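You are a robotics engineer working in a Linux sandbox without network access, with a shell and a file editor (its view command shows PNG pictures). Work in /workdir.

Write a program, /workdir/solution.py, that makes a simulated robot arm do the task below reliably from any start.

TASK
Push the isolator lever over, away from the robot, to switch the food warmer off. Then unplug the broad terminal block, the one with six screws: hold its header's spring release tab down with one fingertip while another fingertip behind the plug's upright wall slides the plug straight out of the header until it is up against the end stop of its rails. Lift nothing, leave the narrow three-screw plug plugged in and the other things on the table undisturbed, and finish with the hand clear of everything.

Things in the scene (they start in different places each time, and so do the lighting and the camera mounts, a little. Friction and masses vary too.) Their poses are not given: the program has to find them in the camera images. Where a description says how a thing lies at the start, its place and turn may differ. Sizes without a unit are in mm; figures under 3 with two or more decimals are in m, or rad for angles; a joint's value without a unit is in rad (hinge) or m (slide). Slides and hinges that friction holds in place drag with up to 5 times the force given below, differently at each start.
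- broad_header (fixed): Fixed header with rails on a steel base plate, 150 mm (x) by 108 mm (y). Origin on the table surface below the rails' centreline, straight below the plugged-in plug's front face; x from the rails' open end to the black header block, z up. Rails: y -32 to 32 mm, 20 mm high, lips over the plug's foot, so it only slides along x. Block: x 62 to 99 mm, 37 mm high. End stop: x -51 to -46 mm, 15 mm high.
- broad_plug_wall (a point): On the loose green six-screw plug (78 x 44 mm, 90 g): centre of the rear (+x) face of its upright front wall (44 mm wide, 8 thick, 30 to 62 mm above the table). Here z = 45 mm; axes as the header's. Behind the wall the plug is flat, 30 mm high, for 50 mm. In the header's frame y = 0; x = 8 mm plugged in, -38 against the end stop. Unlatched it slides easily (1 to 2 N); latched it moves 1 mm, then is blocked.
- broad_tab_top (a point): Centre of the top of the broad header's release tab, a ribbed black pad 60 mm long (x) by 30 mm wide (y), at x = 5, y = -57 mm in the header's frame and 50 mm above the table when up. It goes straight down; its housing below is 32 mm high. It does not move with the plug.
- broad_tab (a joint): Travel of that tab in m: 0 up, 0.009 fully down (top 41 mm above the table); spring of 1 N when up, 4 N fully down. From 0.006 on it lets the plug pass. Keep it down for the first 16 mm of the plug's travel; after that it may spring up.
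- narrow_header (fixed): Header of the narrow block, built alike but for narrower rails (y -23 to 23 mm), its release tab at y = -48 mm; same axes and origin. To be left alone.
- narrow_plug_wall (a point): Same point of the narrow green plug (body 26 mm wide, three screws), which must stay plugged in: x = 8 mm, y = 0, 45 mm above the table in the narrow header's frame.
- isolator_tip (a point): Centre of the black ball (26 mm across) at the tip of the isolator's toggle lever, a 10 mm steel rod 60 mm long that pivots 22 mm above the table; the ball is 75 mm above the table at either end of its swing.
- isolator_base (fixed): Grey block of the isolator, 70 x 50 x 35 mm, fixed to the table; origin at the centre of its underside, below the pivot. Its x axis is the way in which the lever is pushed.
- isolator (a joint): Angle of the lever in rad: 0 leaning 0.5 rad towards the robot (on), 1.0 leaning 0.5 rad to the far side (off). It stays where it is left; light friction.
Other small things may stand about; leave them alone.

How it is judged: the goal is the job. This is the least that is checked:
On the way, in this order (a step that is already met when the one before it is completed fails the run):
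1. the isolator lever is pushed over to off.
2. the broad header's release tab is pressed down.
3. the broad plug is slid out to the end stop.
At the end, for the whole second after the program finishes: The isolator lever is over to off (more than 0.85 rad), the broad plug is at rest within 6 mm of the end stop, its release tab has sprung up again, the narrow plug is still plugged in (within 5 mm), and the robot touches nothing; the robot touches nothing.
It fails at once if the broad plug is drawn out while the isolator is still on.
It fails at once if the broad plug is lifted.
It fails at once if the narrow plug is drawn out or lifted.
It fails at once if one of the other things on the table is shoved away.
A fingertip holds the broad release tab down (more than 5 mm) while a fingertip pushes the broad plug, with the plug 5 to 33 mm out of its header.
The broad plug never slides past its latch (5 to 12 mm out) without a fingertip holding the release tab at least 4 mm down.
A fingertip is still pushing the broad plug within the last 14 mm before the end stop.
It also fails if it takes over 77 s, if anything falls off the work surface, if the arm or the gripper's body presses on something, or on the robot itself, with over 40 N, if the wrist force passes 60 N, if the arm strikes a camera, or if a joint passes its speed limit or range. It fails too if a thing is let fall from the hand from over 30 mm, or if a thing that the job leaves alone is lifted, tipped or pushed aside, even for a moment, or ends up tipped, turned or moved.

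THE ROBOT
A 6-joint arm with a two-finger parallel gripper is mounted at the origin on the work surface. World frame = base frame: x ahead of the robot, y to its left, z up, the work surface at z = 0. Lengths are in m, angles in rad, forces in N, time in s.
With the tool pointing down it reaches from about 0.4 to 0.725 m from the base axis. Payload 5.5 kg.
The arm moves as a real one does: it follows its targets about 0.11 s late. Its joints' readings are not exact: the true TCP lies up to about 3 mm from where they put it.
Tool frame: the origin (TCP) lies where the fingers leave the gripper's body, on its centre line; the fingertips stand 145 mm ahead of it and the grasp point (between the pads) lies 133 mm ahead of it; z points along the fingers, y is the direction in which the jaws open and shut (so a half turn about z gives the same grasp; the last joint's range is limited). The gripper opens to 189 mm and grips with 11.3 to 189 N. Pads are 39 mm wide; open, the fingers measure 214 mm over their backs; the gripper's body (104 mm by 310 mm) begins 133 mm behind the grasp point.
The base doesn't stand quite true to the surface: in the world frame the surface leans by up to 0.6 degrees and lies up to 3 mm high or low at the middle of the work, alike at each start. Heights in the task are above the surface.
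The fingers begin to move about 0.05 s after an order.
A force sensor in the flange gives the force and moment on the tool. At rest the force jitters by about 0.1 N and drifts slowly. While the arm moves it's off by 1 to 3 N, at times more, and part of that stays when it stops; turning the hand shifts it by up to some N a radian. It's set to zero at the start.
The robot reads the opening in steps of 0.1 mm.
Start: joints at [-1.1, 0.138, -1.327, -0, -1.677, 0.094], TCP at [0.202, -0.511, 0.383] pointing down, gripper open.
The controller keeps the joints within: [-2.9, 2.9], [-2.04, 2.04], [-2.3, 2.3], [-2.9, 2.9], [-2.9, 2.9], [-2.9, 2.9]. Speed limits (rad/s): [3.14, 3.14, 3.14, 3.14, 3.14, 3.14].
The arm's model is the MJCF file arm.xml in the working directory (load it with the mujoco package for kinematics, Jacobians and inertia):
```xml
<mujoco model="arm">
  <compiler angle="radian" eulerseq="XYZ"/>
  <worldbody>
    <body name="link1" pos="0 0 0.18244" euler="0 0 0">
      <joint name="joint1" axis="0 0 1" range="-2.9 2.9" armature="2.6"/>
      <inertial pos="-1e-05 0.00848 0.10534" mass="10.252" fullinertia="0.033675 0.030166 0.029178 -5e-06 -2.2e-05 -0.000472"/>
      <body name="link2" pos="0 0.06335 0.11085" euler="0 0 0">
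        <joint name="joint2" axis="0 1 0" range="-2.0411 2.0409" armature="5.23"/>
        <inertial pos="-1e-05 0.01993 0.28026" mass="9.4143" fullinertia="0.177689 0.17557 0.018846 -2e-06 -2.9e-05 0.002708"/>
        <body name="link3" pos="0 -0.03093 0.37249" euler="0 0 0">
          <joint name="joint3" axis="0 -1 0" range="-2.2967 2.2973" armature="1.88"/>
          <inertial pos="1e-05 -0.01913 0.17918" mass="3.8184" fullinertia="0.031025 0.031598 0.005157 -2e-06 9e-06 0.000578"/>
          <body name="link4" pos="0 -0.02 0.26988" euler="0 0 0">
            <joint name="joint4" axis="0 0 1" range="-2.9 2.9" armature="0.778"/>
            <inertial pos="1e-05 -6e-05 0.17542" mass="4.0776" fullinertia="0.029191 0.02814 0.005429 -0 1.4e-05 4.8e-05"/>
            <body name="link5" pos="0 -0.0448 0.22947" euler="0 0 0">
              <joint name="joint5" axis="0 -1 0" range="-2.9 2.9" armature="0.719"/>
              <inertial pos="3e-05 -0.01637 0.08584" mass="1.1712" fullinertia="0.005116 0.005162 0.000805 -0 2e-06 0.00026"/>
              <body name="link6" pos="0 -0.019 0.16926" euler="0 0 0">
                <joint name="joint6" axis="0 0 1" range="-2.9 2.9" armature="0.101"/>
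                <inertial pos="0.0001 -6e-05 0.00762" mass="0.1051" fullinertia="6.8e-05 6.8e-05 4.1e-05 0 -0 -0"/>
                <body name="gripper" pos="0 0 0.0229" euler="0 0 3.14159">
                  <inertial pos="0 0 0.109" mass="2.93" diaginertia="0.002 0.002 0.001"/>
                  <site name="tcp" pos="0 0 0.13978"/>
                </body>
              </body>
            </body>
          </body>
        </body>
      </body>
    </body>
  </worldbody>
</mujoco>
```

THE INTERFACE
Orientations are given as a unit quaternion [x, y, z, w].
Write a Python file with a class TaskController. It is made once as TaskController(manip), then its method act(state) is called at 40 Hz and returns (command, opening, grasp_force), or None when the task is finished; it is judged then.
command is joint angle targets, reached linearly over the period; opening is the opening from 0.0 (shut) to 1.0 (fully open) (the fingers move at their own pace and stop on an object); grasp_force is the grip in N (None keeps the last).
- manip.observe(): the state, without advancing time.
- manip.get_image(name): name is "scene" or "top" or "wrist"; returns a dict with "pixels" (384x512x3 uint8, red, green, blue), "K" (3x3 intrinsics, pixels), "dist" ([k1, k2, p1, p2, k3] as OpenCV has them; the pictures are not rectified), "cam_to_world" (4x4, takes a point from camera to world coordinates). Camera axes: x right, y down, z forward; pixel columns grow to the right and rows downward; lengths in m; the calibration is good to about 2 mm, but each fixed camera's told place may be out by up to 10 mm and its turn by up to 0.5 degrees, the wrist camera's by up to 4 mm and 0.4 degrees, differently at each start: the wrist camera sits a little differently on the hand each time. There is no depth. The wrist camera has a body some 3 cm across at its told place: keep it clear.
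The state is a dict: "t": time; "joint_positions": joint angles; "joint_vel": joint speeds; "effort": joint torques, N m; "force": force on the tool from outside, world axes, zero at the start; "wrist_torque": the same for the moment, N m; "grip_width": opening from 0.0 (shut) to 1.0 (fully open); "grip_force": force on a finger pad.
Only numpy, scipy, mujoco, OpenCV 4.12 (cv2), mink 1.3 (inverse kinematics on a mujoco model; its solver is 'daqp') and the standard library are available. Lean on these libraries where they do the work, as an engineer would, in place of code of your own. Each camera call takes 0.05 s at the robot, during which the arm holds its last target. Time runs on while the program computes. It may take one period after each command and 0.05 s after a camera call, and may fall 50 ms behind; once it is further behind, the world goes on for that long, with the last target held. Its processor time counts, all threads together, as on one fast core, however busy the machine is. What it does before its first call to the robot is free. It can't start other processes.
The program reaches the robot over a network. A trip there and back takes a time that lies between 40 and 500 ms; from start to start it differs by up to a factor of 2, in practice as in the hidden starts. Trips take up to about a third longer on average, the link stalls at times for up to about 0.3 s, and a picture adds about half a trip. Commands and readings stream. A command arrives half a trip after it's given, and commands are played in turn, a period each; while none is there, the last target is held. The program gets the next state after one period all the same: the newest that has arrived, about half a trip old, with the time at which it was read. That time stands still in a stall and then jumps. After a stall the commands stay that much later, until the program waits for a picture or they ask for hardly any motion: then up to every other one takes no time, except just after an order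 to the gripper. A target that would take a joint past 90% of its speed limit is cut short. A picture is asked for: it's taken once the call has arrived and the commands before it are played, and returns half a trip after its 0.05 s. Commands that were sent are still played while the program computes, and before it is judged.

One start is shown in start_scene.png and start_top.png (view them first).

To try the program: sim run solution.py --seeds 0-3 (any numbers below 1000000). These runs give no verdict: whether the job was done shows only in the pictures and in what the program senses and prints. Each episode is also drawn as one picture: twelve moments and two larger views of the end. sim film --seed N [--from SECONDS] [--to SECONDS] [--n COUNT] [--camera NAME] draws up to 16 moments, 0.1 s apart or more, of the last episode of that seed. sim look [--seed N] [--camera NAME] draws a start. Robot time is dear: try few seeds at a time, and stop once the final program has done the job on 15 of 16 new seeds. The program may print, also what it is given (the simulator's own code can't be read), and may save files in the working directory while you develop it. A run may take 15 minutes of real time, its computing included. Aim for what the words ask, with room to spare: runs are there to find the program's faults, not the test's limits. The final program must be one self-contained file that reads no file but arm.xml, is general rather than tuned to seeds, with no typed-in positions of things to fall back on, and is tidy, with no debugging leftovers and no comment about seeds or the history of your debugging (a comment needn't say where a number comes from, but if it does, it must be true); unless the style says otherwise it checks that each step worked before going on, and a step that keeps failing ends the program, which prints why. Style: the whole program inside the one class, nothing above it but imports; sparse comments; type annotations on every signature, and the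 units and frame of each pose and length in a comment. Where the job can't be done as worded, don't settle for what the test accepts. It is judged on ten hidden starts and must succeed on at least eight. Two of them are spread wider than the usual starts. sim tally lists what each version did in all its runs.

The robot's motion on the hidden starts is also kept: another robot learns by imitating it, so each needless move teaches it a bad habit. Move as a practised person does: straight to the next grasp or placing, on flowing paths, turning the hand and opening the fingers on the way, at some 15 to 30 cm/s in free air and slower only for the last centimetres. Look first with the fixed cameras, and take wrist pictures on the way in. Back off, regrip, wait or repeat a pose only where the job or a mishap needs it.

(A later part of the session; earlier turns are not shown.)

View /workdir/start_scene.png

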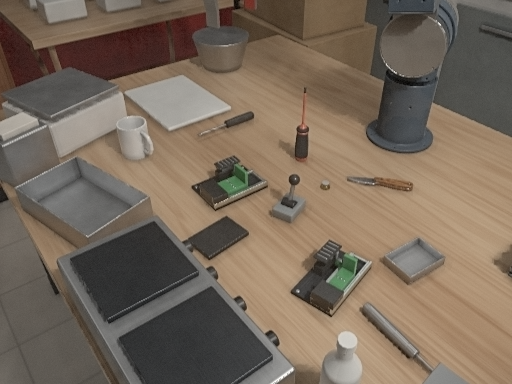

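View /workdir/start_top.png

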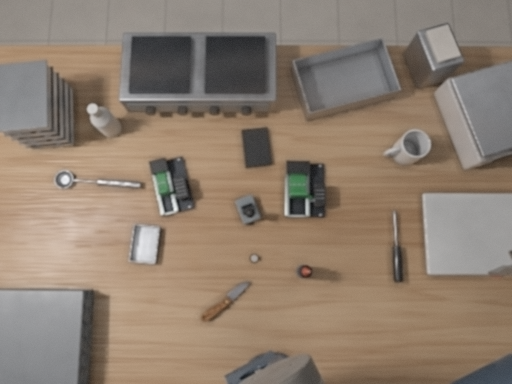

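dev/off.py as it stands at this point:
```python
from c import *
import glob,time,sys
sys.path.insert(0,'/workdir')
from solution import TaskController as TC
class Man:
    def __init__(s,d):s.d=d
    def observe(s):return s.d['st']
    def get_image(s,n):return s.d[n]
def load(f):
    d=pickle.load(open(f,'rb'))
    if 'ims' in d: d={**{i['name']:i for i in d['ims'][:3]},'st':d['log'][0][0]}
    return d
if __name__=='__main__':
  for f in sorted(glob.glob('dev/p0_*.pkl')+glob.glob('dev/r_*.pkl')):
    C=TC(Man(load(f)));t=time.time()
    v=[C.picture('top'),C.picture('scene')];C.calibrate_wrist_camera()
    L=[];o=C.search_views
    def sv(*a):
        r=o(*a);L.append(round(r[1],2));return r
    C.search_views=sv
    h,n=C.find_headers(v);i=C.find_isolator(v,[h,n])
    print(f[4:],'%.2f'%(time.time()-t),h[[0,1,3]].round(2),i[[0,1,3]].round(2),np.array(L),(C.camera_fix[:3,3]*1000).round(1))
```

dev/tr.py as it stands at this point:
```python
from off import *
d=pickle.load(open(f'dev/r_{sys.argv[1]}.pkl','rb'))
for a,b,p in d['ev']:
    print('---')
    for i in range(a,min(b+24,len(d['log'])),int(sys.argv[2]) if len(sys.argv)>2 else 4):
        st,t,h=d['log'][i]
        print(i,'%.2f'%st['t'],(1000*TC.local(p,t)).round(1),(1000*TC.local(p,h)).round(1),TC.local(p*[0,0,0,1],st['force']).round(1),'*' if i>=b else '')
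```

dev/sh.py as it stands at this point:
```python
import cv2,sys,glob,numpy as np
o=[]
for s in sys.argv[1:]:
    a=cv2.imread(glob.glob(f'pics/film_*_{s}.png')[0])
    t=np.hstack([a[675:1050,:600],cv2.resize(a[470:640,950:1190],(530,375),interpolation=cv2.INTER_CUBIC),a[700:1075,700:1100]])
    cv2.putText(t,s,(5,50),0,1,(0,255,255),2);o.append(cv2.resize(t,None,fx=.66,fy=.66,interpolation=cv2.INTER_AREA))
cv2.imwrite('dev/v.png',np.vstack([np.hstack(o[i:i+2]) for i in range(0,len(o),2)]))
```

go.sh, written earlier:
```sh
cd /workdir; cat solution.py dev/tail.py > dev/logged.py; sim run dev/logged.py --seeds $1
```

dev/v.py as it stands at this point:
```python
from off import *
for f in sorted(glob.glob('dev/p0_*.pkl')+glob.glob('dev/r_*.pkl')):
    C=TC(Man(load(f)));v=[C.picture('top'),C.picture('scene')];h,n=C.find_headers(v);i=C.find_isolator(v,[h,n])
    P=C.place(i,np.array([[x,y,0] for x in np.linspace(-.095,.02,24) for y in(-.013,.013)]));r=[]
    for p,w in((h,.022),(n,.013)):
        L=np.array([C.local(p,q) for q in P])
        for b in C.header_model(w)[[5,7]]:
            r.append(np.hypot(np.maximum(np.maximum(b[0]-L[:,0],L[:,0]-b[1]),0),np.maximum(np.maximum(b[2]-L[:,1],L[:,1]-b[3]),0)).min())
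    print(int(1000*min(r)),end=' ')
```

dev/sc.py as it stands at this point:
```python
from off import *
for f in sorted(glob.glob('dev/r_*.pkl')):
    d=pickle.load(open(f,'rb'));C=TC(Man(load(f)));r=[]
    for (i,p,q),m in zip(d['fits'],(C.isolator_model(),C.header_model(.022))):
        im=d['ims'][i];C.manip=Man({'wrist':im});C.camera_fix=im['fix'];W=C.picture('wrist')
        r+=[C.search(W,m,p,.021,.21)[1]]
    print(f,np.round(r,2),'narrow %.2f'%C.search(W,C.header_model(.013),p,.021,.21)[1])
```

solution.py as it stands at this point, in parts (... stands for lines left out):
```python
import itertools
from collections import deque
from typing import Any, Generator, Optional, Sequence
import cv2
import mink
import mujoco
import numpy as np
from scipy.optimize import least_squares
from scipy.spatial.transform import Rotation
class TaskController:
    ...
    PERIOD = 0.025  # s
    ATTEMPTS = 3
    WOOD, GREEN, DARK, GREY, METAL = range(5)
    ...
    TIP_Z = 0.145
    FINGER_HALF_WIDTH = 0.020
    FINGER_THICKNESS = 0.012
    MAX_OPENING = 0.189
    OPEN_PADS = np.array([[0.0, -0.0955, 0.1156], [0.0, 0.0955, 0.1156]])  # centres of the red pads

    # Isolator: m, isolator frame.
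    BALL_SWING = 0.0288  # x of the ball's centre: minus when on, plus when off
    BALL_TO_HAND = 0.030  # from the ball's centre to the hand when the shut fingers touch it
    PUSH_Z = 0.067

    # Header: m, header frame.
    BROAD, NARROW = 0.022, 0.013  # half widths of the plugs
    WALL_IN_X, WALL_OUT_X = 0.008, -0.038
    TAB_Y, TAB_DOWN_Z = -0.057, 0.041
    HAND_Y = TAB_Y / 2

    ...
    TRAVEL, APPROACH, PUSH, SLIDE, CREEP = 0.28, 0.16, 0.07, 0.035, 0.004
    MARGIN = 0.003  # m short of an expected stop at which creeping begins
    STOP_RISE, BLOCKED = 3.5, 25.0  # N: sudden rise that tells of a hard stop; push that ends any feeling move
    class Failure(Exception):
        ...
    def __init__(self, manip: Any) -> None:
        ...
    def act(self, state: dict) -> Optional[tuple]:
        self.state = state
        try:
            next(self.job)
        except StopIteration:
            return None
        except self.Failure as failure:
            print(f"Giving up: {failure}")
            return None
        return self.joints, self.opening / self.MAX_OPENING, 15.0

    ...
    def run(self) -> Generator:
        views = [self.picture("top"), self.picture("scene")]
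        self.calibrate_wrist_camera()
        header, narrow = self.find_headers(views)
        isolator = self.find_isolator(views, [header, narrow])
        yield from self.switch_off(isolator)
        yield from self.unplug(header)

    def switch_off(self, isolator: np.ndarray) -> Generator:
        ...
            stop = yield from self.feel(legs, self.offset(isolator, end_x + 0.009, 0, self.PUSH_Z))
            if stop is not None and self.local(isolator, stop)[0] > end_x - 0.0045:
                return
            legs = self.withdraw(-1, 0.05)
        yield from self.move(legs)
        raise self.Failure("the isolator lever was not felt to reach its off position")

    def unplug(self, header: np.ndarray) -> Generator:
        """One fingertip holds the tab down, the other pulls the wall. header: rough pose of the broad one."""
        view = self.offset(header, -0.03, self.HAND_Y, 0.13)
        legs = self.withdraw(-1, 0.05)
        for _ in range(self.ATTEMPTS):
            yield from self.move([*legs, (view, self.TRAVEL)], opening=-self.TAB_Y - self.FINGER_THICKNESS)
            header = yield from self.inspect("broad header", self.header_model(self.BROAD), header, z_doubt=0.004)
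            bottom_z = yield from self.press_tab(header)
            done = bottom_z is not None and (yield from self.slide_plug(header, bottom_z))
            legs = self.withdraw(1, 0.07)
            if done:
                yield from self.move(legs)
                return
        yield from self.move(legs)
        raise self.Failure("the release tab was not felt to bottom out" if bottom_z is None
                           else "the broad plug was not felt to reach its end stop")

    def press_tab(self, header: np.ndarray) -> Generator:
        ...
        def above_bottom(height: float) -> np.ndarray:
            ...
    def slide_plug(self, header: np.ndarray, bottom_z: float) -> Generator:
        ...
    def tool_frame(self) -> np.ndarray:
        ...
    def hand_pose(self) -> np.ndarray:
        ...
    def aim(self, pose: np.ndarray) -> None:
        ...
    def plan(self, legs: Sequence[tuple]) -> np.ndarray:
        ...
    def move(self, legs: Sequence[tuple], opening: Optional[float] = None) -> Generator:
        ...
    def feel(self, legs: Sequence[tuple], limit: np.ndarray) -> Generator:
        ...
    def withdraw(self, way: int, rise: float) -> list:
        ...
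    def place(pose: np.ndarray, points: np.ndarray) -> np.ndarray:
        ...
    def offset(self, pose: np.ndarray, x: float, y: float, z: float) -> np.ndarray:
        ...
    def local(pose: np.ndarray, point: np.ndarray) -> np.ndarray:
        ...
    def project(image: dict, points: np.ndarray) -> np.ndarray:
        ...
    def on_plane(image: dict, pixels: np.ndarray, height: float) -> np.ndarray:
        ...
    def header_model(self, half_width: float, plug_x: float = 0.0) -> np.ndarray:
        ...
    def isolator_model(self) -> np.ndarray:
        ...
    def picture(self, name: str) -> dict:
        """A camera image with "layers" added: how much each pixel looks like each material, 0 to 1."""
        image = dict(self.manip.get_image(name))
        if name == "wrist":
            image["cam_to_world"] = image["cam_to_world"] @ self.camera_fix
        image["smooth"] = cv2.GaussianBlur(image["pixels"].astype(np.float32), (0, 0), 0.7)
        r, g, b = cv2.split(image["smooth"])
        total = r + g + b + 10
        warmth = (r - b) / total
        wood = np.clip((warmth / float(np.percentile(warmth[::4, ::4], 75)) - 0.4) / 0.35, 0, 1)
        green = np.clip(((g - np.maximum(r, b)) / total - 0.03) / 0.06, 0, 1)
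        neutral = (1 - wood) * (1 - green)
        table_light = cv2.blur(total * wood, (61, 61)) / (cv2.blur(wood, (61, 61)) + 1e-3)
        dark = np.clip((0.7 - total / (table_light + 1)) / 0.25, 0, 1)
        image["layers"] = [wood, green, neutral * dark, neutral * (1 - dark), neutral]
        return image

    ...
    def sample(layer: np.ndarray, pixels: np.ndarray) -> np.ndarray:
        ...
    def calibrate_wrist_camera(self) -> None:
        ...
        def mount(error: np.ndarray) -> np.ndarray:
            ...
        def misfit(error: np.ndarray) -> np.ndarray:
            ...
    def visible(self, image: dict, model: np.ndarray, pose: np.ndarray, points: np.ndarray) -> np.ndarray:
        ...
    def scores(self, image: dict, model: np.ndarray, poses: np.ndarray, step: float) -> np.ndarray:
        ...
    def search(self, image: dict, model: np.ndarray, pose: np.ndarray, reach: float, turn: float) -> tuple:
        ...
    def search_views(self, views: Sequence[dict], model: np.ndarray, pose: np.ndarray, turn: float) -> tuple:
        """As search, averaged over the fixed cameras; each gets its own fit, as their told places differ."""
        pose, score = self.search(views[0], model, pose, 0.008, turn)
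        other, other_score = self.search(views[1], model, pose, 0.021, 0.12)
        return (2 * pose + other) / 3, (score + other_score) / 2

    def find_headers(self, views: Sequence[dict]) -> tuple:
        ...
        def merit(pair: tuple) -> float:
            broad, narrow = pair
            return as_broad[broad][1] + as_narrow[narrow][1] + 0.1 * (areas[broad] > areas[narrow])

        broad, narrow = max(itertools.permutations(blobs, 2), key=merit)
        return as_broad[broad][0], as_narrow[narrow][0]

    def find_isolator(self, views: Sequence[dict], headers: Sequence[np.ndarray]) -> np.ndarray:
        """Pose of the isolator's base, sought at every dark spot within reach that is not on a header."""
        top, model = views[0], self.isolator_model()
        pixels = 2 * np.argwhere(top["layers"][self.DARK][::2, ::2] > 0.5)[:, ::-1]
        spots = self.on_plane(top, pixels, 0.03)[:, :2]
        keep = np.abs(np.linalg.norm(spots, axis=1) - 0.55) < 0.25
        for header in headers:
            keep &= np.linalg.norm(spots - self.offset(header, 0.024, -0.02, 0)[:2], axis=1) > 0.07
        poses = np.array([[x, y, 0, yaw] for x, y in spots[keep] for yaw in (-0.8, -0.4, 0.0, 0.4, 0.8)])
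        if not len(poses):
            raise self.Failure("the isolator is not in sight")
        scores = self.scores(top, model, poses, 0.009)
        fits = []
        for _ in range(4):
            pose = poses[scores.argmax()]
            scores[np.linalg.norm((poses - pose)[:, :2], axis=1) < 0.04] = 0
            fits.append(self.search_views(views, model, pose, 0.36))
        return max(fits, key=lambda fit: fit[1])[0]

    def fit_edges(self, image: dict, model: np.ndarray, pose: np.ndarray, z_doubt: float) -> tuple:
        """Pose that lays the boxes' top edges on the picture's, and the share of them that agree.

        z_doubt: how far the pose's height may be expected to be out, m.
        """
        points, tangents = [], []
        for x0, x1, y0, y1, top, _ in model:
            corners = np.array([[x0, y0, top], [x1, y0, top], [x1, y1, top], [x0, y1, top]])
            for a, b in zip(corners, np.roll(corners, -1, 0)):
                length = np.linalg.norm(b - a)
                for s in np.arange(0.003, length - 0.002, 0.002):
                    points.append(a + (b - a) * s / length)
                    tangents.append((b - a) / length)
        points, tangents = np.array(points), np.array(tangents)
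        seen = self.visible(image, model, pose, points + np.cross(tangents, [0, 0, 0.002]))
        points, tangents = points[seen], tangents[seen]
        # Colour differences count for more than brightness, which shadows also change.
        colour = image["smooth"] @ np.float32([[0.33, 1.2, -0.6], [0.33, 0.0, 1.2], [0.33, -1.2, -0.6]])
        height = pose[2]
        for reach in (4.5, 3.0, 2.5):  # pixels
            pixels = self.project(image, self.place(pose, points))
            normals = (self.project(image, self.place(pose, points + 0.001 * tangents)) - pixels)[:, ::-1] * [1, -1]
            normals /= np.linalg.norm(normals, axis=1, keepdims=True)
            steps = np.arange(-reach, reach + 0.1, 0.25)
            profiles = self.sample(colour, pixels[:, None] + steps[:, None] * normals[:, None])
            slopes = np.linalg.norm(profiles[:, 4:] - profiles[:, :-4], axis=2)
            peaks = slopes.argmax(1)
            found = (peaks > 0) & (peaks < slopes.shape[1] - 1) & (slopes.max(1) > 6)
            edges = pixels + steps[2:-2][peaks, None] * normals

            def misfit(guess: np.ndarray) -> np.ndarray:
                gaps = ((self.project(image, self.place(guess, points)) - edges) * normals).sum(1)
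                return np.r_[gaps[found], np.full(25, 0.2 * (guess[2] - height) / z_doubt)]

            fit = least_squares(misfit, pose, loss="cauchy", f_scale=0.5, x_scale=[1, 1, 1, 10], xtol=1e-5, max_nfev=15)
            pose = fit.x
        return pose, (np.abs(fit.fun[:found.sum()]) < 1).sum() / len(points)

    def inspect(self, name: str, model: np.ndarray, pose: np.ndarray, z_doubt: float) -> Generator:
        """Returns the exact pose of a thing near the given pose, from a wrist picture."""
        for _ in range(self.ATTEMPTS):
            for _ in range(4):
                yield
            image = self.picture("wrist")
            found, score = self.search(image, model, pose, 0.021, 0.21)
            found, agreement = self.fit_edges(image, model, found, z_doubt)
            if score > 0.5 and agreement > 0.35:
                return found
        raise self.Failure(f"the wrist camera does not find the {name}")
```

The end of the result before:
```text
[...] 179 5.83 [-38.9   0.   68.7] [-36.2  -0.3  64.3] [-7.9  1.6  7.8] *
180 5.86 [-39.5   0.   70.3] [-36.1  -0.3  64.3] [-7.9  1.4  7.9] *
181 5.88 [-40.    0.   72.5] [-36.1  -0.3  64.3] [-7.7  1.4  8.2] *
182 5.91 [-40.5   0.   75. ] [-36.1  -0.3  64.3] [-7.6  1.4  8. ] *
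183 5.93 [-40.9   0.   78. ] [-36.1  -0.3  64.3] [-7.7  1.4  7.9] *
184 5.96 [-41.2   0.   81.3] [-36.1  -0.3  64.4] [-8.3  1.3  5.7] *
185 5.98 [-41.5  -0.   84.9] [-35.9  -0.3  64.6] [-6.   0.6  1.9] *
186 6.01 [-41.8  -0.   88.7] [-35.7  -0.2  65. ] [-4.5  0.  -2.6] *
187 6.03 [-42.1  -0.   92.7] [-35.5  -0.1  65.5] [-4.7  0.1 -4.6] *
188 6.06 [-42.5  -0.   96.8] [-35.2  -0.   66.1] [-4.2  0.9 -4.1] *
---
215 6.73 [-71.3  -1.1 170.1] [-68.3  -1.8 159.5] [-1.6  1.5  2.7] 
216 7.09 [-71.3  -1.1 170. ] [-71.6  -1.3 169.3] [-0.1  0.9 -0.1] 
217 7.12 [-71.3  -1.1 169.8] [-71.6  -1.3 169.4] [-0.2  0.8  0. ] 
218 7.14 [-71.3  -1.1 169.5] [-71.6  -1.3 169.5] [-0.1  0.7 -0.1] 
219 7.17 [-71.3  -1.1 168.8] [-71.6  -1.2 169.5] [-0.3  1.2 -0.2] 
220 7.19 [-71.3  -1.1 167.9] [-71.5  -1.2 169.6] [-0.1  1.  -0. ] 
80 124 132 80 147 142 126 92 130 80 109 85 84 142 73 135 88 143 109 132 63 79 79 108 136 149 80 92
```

```bash
cd /workdir; cp solution.py dev/v9.py; cat > dev/ed.py <<'E'
s=open('dev/v9.py').read()
def rep(a,b):
    global s
    assert a in s,a
    s=s.replace(a,b)
def between(a,b,t):
    global s
    s=s[:s.index(a)]+t+s[s.index(b):]
between('        isolator = self.find_isolator','    def unplug','''        isolator = yield from self.reach_isolator(self.find_isolators(views, [header, narrow]))
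        yield from self.switch_off(isolator)
        yield from self.unplug(header)

    def reach_isolator(self, candidates: Sequence[np.ndarray]) -> Generator:
        """Goes over the likeliest candidate pose that the wrist camera confirms; returns its exact pose."""
        travel_z = self.target[2]  # m; the starting height clears tall things on the table
        legs = []
        for candidate in candidates[:self.ATTEMPTS]:
            view = self.offset(candidate, *self.LEVER_VIEW)
            overhead = np.r_[view[:2], travel_z, view[3]]
            yield from self.move([*legs, (overhead, self.TRAVEL), (view, self.TRAVEL)], opening=0.0)
            isolator = yield from self.inspect(self.isolator_model(), candidate, z_doubt=0.0002)
            if isolator is not None:
                return isolator
            legs = [(overhead, self.TRAVEL)]
        raise self.Failure("the wrist camera does not find the isolator")

    def switch_off(self, isolator: np.ndarray) -> Generator:
        """Pushes the ball over with shut fingers. isolator: pose of its base."""
        touch_x = -self.BALL_SWING - self.BALL_TO_HAND  # m, isolator frame, as is end_x
        end_x = self.BALL_SWING - self.BALL_TO_HAND
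        for _ in range(self.ATTEMPTS):
            # The fingers rise with the ball: pushed level, it can jam against their friction.
            legs = [(self.offset(isolator, touch_x - 0.015, 0, self.PUSH_Z - 0.019), self.APPROACH),
                    (self.offset(isolator, touch_x + 0.012, 0, self.PUSH_Z + 0.005), self.PUSH),
                    (self.offset(isolator, end_x - self.MARGIN, 0, self.PUSH_Z), self.PUSH)]
            stop = yield from self.feel(legs, self.offset(isolator, end_x + 0.009, 0, self.PUSH_Z))
            if stop is not None and self.local(isolator, stop)[0] > end_x - 0.0045:
                return
            yield from self.move([*self.withdraw(-1, 0.04), (self.offset(isolator, *self.LEVER_VIEW), self.APPROACH)])
            seen = yield from self.inspect(self.isolator_model(), isolator, z_doubt=0.0002)
            isolator = isolator if seen is None else seen
        raise self.Failure("the isolator lever was not felt to reach its off position")

''')
rep("    PUSH_Z = 0.067\n","    PUSH_Z = 0.068\n    LEVER_VIEW = (-0.074, 0.0, 0.17)  # where the hand is for the wrist picture\n")
rep('''self.inspect("broad header", self.header_model(self.BROAD), header, z_doubt=0.004)
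''','''self.inspect(self.header_model(self.BROAD), header, z_doubt=0.004)
            if header is None:
                raise self.Failure("the wrist camera does not find the broad header")
''')
rep('def inspect(self, name: str, model','def inspect(self, model')
rep('near the given pose, from a wrist picture."""','near the given pose, from a wrist picture; None if not seen."""')
rep('''        raise self.Failure(f"the wrist camera does not find the {name}")''','''        return None''')
between('    def find_isolator(','    def fit_edges','''    def find_isolators(self, views: Sequence[dict], headers: Sequence[np.ndarray]) -> list:
        """Possible poses of the isolator's base, likeliest first, from the small grey things within reach."""
        top, model = views[0], self.isolator_model()
        small = (top["layers"][self.NEUTRAL] > 0.5) & (cv2.blur(top["layers"][self.WOOD], (45, 45)) > 0.45)
        spots = self.on_plane(top, 2 * np.argwhere(small[::2, ::2])[:, ::-1], 0.025)[:, :2]
        keep = np.abs(np.linalg.norm(spots, axis=1) - 0.55) < 0.25
        for header in headers:
            keep &= np.linalg.norm(spots - self.offset(header, 0.024, -0.02, 0)[:2], axis=1) > 0.07
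        poses = np.array([[x, y, 0, yaw] for x, y in spots[keep] for yaw in (-0.8, -0.4, 0.0, 0.4, 0.8)])
        if not len(poses):
            raise self.Failure("the isolator is not in sight")
        scores = self.scores(top, model, poses, 0.007)
        fits = []
        for _ in range(5):
            pose = poses[scores.argmax()]
            scores[np.linalg.norm((poses - pose)[:, :2], axis=1) < 0.05] = 0
            fits.append(self.search_views(views, model, pose, 0.36))
        return [pose for pose, _ in sorted(fits, key=lambda fit: -fit[1])]

''')
s=s.replace('METAL','NEUTRAL')
rep('''        dark = np.clip((0.7 - total / (table_light + 1)) / 0.25, 0, 1)
        image["layers"] = [wood, green, neutral * dark, neutral * (1 - dark), neutral]
''','''        brightness = total / (table_light + 1)
        dark = np.maximum(neutral * np.clip((0.8 - brightness) / 0.25, 0, 1),
                          (1 - green) * np.clip((0.55 - brightness) / 0.15, 0, 1))
        grey = neutral * np.clip((brightness - 0.45) / 0.25, 0, 1)
        image["layers"] = [wood, green, dark, grey, neutral]
''')
rep('''        return (2 * pose + other) / 3, (score + other_score) / 2''','''        discord = max(np.linalg.norm((pose - other)[:2]) - 0.02, 0.0)  # m
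        return (2 * pose + other) / 3, (score + other_score) / 2 - 5 * discord''')
open('solution.py','w').write(s)
E
python dev/ed.py
cat > dev/v.py <<'E'
from off import *
for f in sorted(glob.glob('dev/p0_*.pkl')+glob.glob('dev/r_*.pkl')):
    if f[6:10] in('8ffd','9e95','450e','ecdf','7c96','e65a','6320','a517'):continue
    C=TC(Man(load(f)));t=time.time();v=[C.picture('top'),C.picture('scene')]
    L=[];S=[];o=C.search_views;o2=C.search
    def sv(*a):
        r=o(*a);L.append(round(r[1],2));return r
    def s2(*a):
        r=o2(*a);S.append(r[0]);return r
    C.search_views=sv;C.search=s2
    h,n=C.find_headers(v);i=C.find_isolators(v,[h,n])[0];k=4+int(np.argmax(L[4:]))
    print(f[4:],'%.2f'%(time.time()-t),h[[0,1,3]].round(2),i[[0,1,3]].round(2),np.array(L),'disc %.0f'%(1e3*np.linalg.norm((S[2*k]-S[2*k+1])[:2])))
E
OMP_NUM_THREADS=1 python dev/v.py; python dev/sc.py
```

```text
p0_0.pkl 0.51 [ 0.47 -0.09  0.28] [0.44 0.02 0.15] [0.88 0.82 0.78 0.91 0.87 0.52 0.36 0.52 0.56] disc 20
p0_0e5c.pkl 0.34 [ 0.61 -0.21  0.16] [ 0.55 -0.07  0.42] [0.84 0.81 0.73 0.87 0.85 0.5  0.36 0.27 0.57] disc 14
p0_1.pkl 0.36 [ 0.57  0.25 -0.35] [0.5  0.03 0.16] [0.85 0.82 0.72 0.87 0.84 0.5  0.47 0.65 0.48] disc 22
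p0_24f5.pkl 0.33 [ 0.55 -0.22 -0.2 ] [ 0.48  0.02 -0.17] [0.79 0.74 0.64 0.8  0.86 0.53 0.35 0.54 0.53] disc 15
p0_282f.pkl 0.34 [ 0.59  0.21 -0.06] [ 0.44 -0.06 -0.44] [0.8  0.78 0.69 0.83 0.81 0.53 0.42 0.48 0.58] disc 7
p0_45cb.pkl 0.35 [ 0.56  0.28 -0.3 ] [0.47 0.05 0.37] [0.87 0.81 0.77 0.88 0.86 0.52 0.54 0.37 0.54] disc 16
p0_4665.pkl 0.46 [ 0.49 -0.13 -0.36] [0.43 0.12 0.58] [0.87 0.83 0.69 0.84 0.84 0.64 0.41 0.48 0.29] disc 13
p0_4ff5.pkl 0.34 [ 0.54 -0.16  0.04] [ 0.46 -0.06  0.27] [0.88 0.78 0.79 0.9  0.87 0.36 0.49 0.48 0.53] disc 10
p0_7893.pkl 0.39 [0.5  0.22 0.2 ] [ 0.45 -0.    0.2 ] [0.73 0.68 0.65 0.78 0.87 0.5  0.51 0.47 0.56] disc 5
p0_ddd0.pkl 0.35 [ 0.42 -0.21 -0.2 ] [ 0.46 -0.09  0.21] [0.89 0.84 0.82 0.92 0.85 0.55 0.55 0.64 0.36] disc 16
p0_ff0b.pkl 0.33 [ 0.48  0.29 -0.32] [0.45 0.09 0.38] [0.79 0.8  0.66 0.81 0.9  0.57 0.52 0.45 0.63] disc 17
r_0610.pkl 0.36 [0.59 0.3  0.16] [ 0.49 -0.04  0.54] [0.82 0.77 0.72 0.88 0.86 0.5  0.6  0.49 0.41] disc 13
r_3b9d.pkl 0.46 [ 0.47 -0.23 -0.06] [ 0.44  0.07 -0.27] [0.89 0.83 0.79 0.9  0.89 0.49 0.39 0.53 0.45] disc 11
r_4fef.pkl 0.36 [ 0.52  0.18 -0.34] [0.43 0.03 0.23] [0.87 0.83 0.74 0.88 0.81 0.52 0.45 0.41 0.43] disc 10
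r_5140.pkl 0.43 [ 0.51  0.32 -0.14] [0.45 0.1  0.38] [0.87 0.85 0.61 0.69 0.86 0.52 0.58 0.51 0.57] disc 12
r_54f0.pkl 0.59 [0.57 0.14 0.07] [ 0.44 -0.01 -0.21] [0.79 0.76 0.62 0.77 0.85 0.6  0.46 0.43 0.47] disc 7
r_95d2.pkl 0.38 [ 0.59  0.18 -0.23] [ 0.52  0.04 -0.08] [0.74 0.67 0.75 0.89 0.85 0.51 0.35 0.57 0.56] disc 11
r_c865.pkl 0.49 [ 0.57 -0.21  0.22] [ 0.45  0.04 -0.2 ] [0.9  0.85 0.75 0.91 0.87 0.44 0.52 0.46 0.34] disc 21
r_d2ce.pkl 0.37 [0.57 0.25 0.  ] [0.48 0.01 0.12] [0.76 0.75 0.68 0.83 0.82 0.48 0.6  0.36 0.29] disc 29
r_d70b.pkl 0.33 [ 0.54 -0.19  0.04] [ 0.5  -0.01  0.01] [0.82 0.8  0.65 0.77 0.88 0.46 0.45 0.47 0.46] disc 4
dev/r_0610.pkl [0.8  0.87] narrow 0.76
dev/r_3b9d.pkl [0.78 0.8 ] narrow 0.71
dev/r_450e.pkl [0.84 0.88] narrow 0.76
dev/r_4fef.pkl [0.77 0.8 ] narrow 0.71
dev/r_5140.pkl [0.82 0.83] narrow 0.76
dev/r_54f0.pkl [0.85 0.33] narrow 0.34
dev/r_6320.pkl [0.84 0.86] narrow 0.72
dev/r_7c96.pkl [0.84 0.86] narrow 0.77
dev/r_8ffd.pkl [0.85 0.81] narrow 0.69
dev/r_95d2.pkl [0.78 0.87] narrow 0.77
dev/r_9e95.pkl [0.76 0.79] narrow 0.68
dev/r_a517.pkl [0.83 0.32] narrow 0.35
dev/r_c865.pkl [0.73 0.83] narrow 0.72
dev/r_d2ce.pkl [0.85 0.87] narrow 0.77
dev/r_d70b.pkl [0.86 0.85] narrow 0.73
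dev/r_e65a.pkl [0.83 0.81] narrow 0.72
dev/r_ecdf.pkl [0.81 0.86] narrow 0.77
```

```bash
cd /workdir; sed -i 's/if score > 0.5 and/if score > 0.55 and/' solution.py; sh dev/go.sh 209,211 | tee dev/out.txt | sed 's/(forces.*limit)//'; K=$(grep -o 'log ....' dev/out.txt | cut -c5-); python dev/chk.py $K; python dev/tr.py $(echo $K | cut -c6-9) 2 | sed -n 16,62p
```

```text
seed 209: ran (18.81 s, 0.26 s of it while the program computed)
  peaks : {'wrist_N': 25.16, 'joint_speed': 0.27}
  printed:
    fit [0.4248 0.1244 0.     0.6188] [ 0.425   0.123  -0.      0.5936] 0.68
    feel t=7.8 [-0.6  0.3 67.2]
    fit [ 0.4865 -0.1231  0.     -0.3258] [ 0.485  -0.1236  0.0009 -0.3536] 0.72
    feel t=12.9 [ 36.6 -28.5  40.2]
    feel t=15.7 [-18.  -28.4  41.5]
    log 84e8 t 16.7333
seed 211: ran (19.17 s, 0.29 s of it while the program computed)
  peaks : {'wrist_N': 25.76, 'joint_speed': 0.26}
  printed:
    fit [ 0.4417 -0.0107  0.     -0.2329] [ 0.4412 -0.0106 -0.     -0.2057] 0.66
    feel t=7.7 [-1.8 -0.5 67.1]
    fit [0.5785 0.1434 0.     0.0475] [0.5774 0.1406 0.0035 0.0874] 0.6
    feel t=12.8 [ 36.3 -28.4  39.6]
    feel t=15.7 [-18.2 -28.4  41. ]
    log c274 t 16.7917
seed 209 drawn, picture: /workdir/pics/film_47_209.png
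seed 211 drawn, picture: /workdir/pics/film_47_211.png
2 run
84e8 nose x 35.5 tab travel in slide 7.5..7.7 y dev 0.2 Fz max 12 exit Fz min -3.1 stopF 13 nev 3
c274 nose x 34.0 tab travel in slide 7.5..7.7 y dev 0.1 Fz max 13 exit Fz min -2.5 stopF 13 nev 3
136 4.91 [-73.7   0.   86. ] [-73.4   0.2 136.5] [0.  0.5 0.5] 
138 4.96 [-73.7   0.   78. ] [-73.5   0.1 128.6] [-0.7  0.2  0.7] 
140 5.01 [-73.7   0.   70.3] [-73.6   0.1 120.6] [0.4 1.2 0.7] 
142 5.06 [-73.4   0.   63.4] [-73.6   0.1 112.6] [-0.1  0.4  0.1] 
144 5.11 [-72.7   0.   58.1] [-73.7   0.1 104.6] [-1.   1.   0.1] 
146 5.16 [-71.5   0.   55. ] [-73.7   0.1  96.6] [-1.2  0.5  0.4] 
148 5.21 [-69.7   0.   54.1] [-73.7   0.1  88.6] [-0.3  0.2  0.1] 
150 5.26 [-67.5   0.   55. ] [-73.8   0.1  80.7] [-0.6  0.6 -0.3] 
152 5.31 [-65.    0.   56.9] [-73.8   0.1  73. ] [-1.2  0.7 -1.1] 
154 5.36 [-62.4  -0.   59.2] [-73.6   0.1  66.1] [-0.   0.2 -1.2] 
156 5.41 [-59.7   0.   61.5] [-73.1   0.3  60.6] [-0.8  0.4 -2. ] 
158 5.46 [-57.1  -0.   63.8] [-72.2   0.6  56.9] [-1.4  0.1 -2.2] 
160 5.51 [-54.5   0.   66.1] [-71.2   0.8  54.7] [-0.3  1.6 -0.3] 
162 5.56 [-51.8  -0.   68.2] [-71.7  -0.   52.7] [-3.2  0.9 -2.1] 
164 5.61 [-49.   0.  70.] [-70.3  -0.4  52.6] [-1.9  0.5 -1.9] 
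166 5.66 [-46.1   0.   71.2] [-66.5  -0.   54.6] [-0.2  0.5 -1.1] 
168 5.71 [-42.9   0.   71.9] [-62.6   0.3  57.5] [ 0.6  1.  -0.2] 
170 5.76 [-39.6   0.   72. ] [-59.4   0.3  60.5] [-0.7  0.2  0.5] 
172 5.81 [-36.2  -0.   71.7] [-56.7   0.2  63.3] [-3.3  1.6 -3. ] 
174 5.86 [-32.7  -0.   71.3] [-54.2   0.   65.6] [-4.6  1.4 -3.4] 
176 5.91 [-29.2   0.   70.9] [-51.2  -0.   67.8] [-3.7  1.8 -2.6] 
178 5.96 [-25.8   0.   70.5] [-47.9   0.   69.4] [-4.6  1.9 -1.8] 
180 6.01 [-22.3   0.   70.1] [-44.7   0.   70.6] [-6.2  1.8  1.1] 
182 6.06 [-18.8   0.   69.7] [-41.5  -0.1  71.2] [-8.1  2.6  5.5] 
184 6.11 [-15.4   0.   69.3] [-38.7  -0.2  71.5] [-8.9  3.4  9.1] 
186 6.16 [-12.1  -0.   68.9] [-36.1  -0.5  71.4] [-7.2  2.8  8.2] 
188 6.21 [-9.1  0.  68.6] [-33.2  -0.7  71.1] [-7.7  1.7  7.6] 
190 6.26 [-6.8  0.  68.3] [-29.7  -0.7  70.7] [-7.   1.3  6.5] 
192 6.31 [-5.2  0.  68.1] [-26.1  -0.7  70.3] [-6.5  1.8  6.8] 
194 6.36 [-4.2  0.  68. ] [-22.6  -0.7  69.9] [-5.7  1.5  6.4] 
196 6.41 [-3.7  0.  68. ] [-19.1  -0.7  69.5] [-5.5  1.4  5.9] 
198 6.46 [-3.4  0.  68. ] [-15.8  -0.7  69.1] [-4.9  1.8  4.8] 
200 6.51 [-3.2  0.  68. ] [-12.8  -0.7  68.8] [-5.2  2.   5.3] 
202 6.56 [-3.  0. 68.] [-10.1  -0.6  68.5] [-4.5  1.3  4.7] 
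204 6.61 [-2.8  0.  68. ] [-8.  -0.6 68.2] [-4.2  1.5  3.1] 
206 6.66 [-2.6  0.  68. ] [-6.6 -0.5 68. ] [-4.   0.8  2.2] 
208 6.71 [-2.4  0.  68. ] [-5.6 -0.5 67.8] [-4.4  0.4  1.1] 
210 6.76 [-2.2  0.  68. ] [-5.1 -0.4 67.7] [-5.3  0.2  0.2] 
212 6.81 [-2.  0. 68.] [-4.7 -0.4 67.7] [-5.8 -0.4 -0.8] 
214 6.86 [-1.8  0.  68. ] [-4.4 -0.4 67.6] [-5.6 -0.6 -1.5] 
216 6.91 [-1.6  0.  68. ] [-4.2 -0.4 67.6] [-6.  -0.5 -1.6] 
218 6.96 [-1.4  0.  68. ] [-4.  -0.4 67.6] [-5.8 -0.6 -1.9] 
220 7.01 [-1.2  0.  68. ] [-3.9 -0.4 67.6] [-6.  -0.5 -2.1] 
222 7.06 [-1.  0. 68.] [-3.7 -0.4 67.5] [-6.  -0.7 -2.4] 
224 7.11 [-0.8  0.  68. ] [-3.6 -0.4 67.5] [-6.2 -0.5 -2.6] 
226 7.16 [-0.6 -0.  68. ] [-3.4 -0.4 67.5] [-6.1 -0.  -3. ] 
228 7.21 [-0.4  0.  68. ] [-3.2 -0.4 67.4] [-6.5 -0.2 -3.2]
```

```bash
cd /workdir; awk 'length>120' solution.py; sim run solution.py --seeds 300-307 | sed 's/(forces.*limit)//' | grep -v drawn; python dev/sh.py $(seq 300 307)
```

View /workdir/dev/v.png

```text
seed 300: ran (17.05 s, 0.3 s of it while the program computed)
  peaks : {'wrist_N': 20.17, 'joint_speed': 0.24}
seed 301: ran (17.27 s, 0.25 s of it while the program computed)
  peaks : {'wrist_N': 20.18, 'joint_speed': 0.31}
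seed 302: ran (18.93 s, 0.28 s of it while the program computed)
  peaks : {'wrist_N': 28.45, 'joint_speed': 0.27}
seed 303: ran (18.22 s, 0.27 s of it while the program computed)
  peaks : {'wrist_N': 19.95, 'joint_speed': 0.23}
seed 304: ran (17.71 s, 0.31 s of it while the program computed)
  peaks : {'wrist_N': 18.01, 'joint_speed': 0.22}
seed 305: ran (18.27 s, 0.31 s of it while the program computed)
  peaks : {'wrist_N': 25.6, 'joint_speed': 0.25}
seed 306: ran (18.29 s, 0.23 s of it while the program computed)
  peaks : {'wrist_N': 24.97, 'joint_speed': 0.25}
seed 307: ran (17.68 s, 0.3 s of it while the program computed)
  peaks : {'wrist_N': 21.38, 'joint_speed': 0.24}
8 run
```

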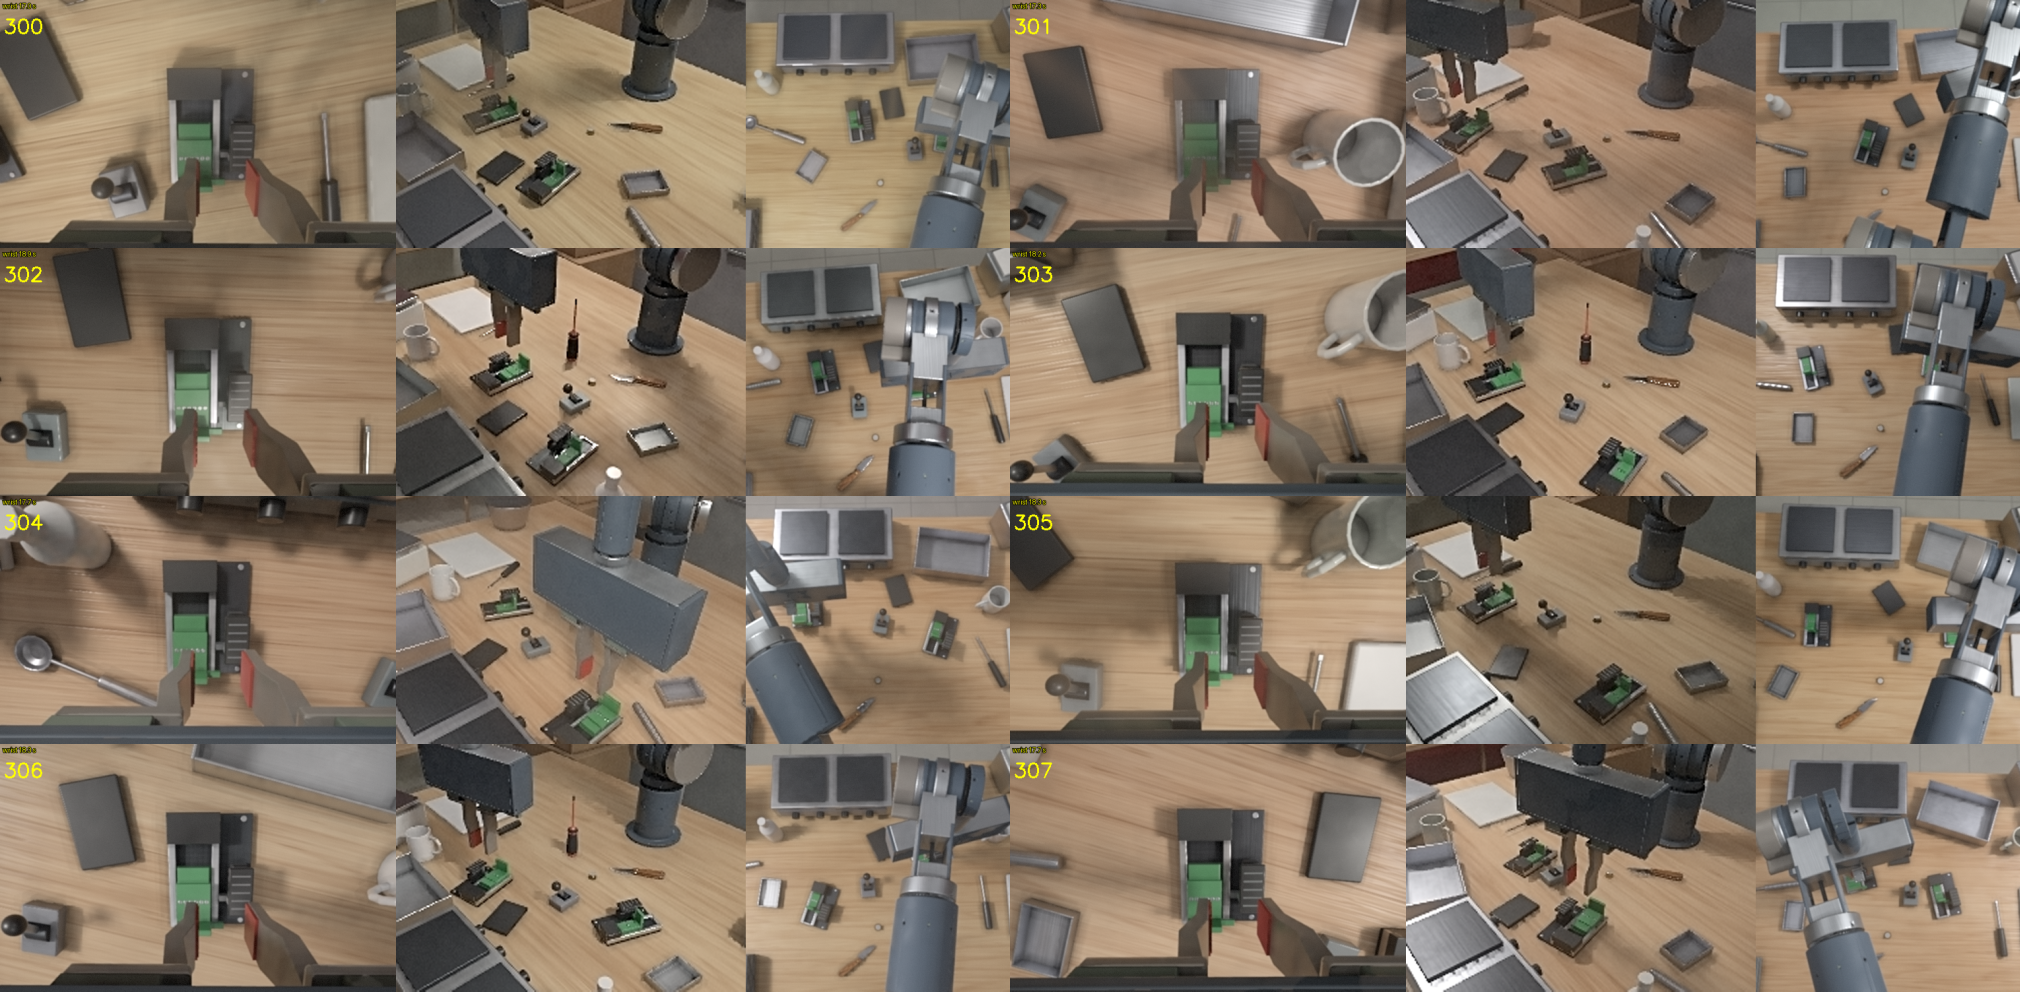

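```bash
cd /workdir; sim run solution.py --seeds 308-315 | sed 's/(forces.*limit)//' | grep -v drawn; python dev/sh.py $(seq 308 315); sim tally | tail -3; sed -n '/# Vision/,$p' solution.py | grep -n 'print\|dbg\|seed'; head -12 solution.py
```

View /workdir/dev/v.png

```text
seed 308: ran (17.92 s, 0.33 s of it while the program computed)
  peaks : {'wrist_N': 22.55, 'joint_speed': 0.25}
seed 309: ran (18.27 s, 0.36 s of it while the program computed)
  peaks : {'wrist_N': 26.78, 'joint_speed': 0.37}
seed 310: ran (18.72 s, 0.27 s of it while the program computed)
  peaks : {'wrist_N': 23.67, 'joint_speed': 0.25}
seed 311: ran (17.8 s, 0.33 s of it while the program computed)
  peaks : {'wrist_N': 17.36, 'joint_speed': 0.23}
seed 312: ran (17.65 s, 0.33 s of it while the program computed)
  peaks : {'wrist_N': 22.23, 'joint_speed': 0.44}
seed 313: ran (18.46 s, 0.21 s of it while the program computed)
  peaks : {'wrist_N': 24.67, 'joint_speed': 0.27}
seed 314: ran (19.23 s, 0.32 s of it while the program computed)
  peaks : {'wrist_N': 25.39, 'joint_speed': 0.27}
seed 315: ran (18.47 s, 0.28 s of it while the program computed)
  peaks : {'wrist_N': 26.52, 'joint_speed': 0.25}
8 run
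version 10, dev/logged.py: 1 runs, on seeds 211; peak wrist force 29 N, highest fall 0 mm, largest shift of a thing to be left alone 0 mm
version 11, dev/logged.py: 2 runs, on seeds 209,211; peak wrist force 26 N, highest fall 0 mm, largest shift of a thing to be left alone 0 mm
version 12, solution.py as it stands: 16 runs, on seeds 300-315; peak wrist force 28 N, highest fall 0 mm, largest shift of a thing to be left alone 0 mm
import itertools
from collections import deque
from typing import Any, Generator, Optional, Sequence

import cv2
import mink
import mujoco
import numpy as np
from scipy.optimize import least_squares
from scipy.spatial.transform import Rotation
```

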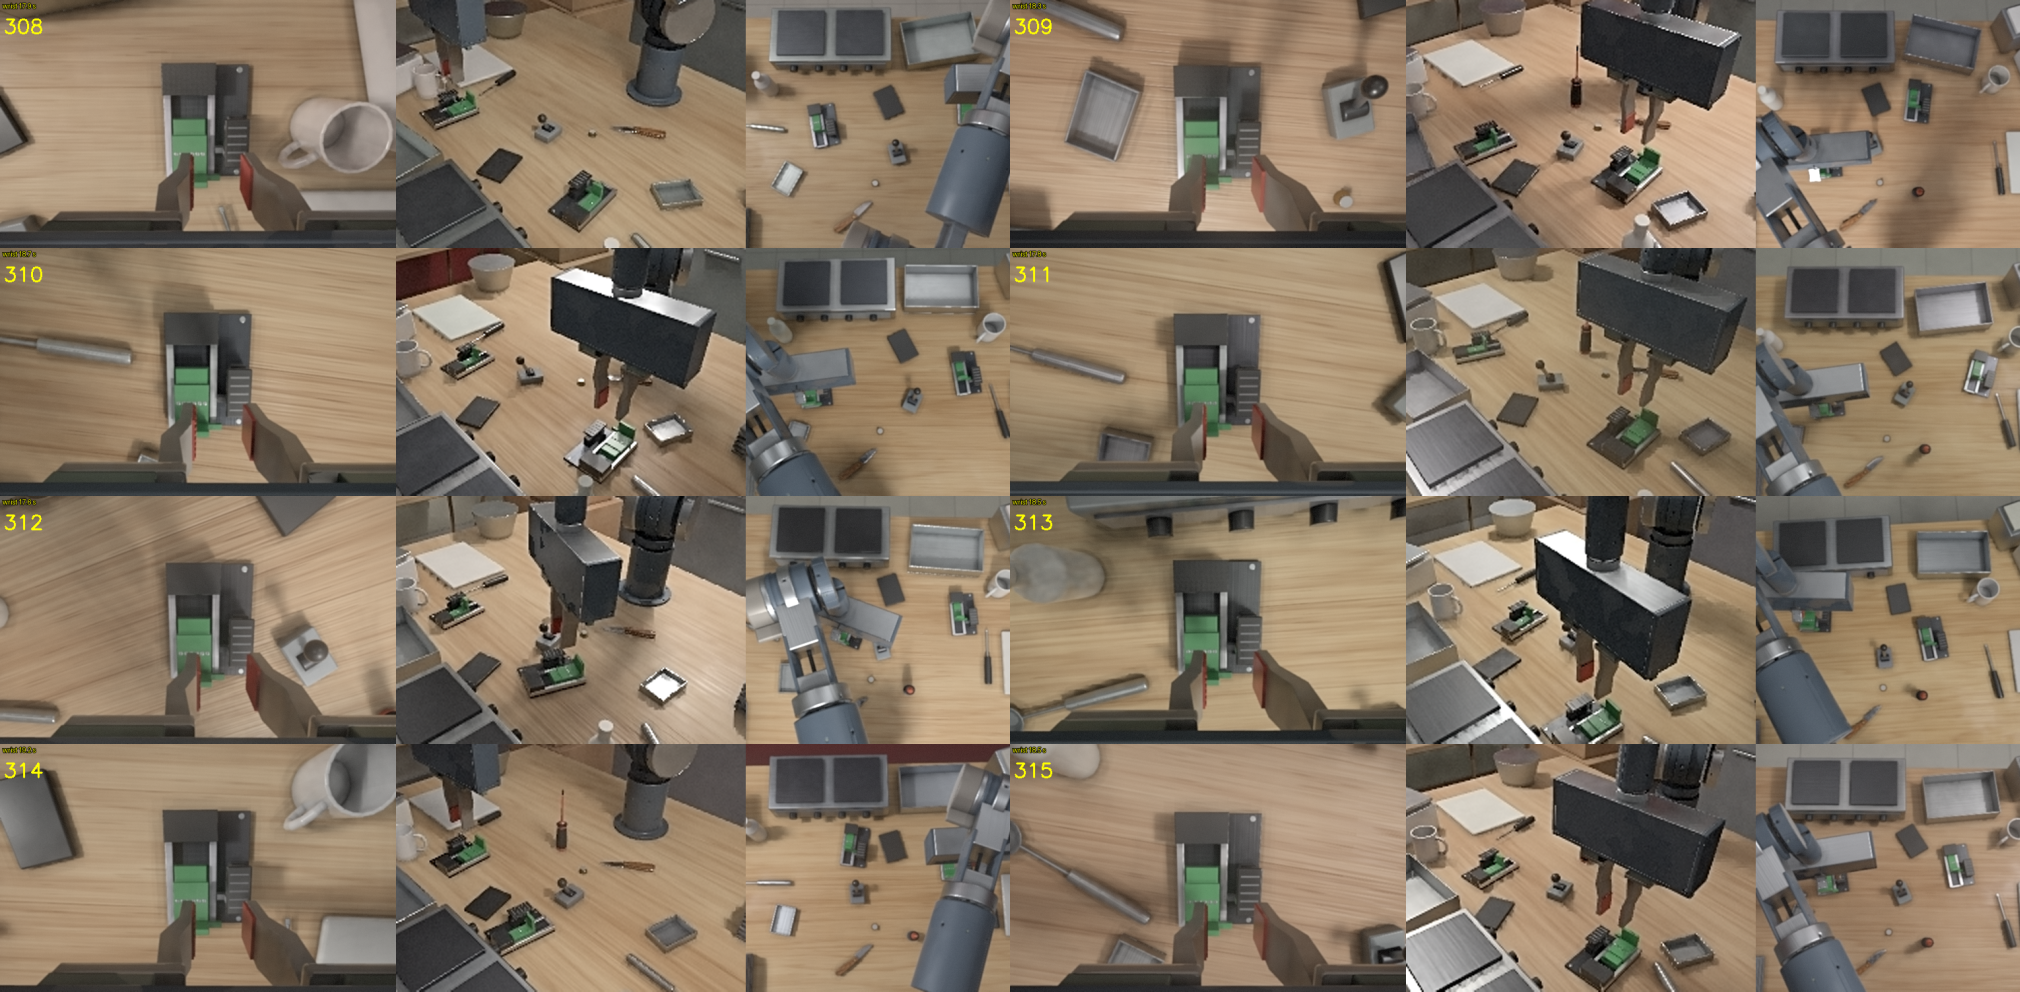

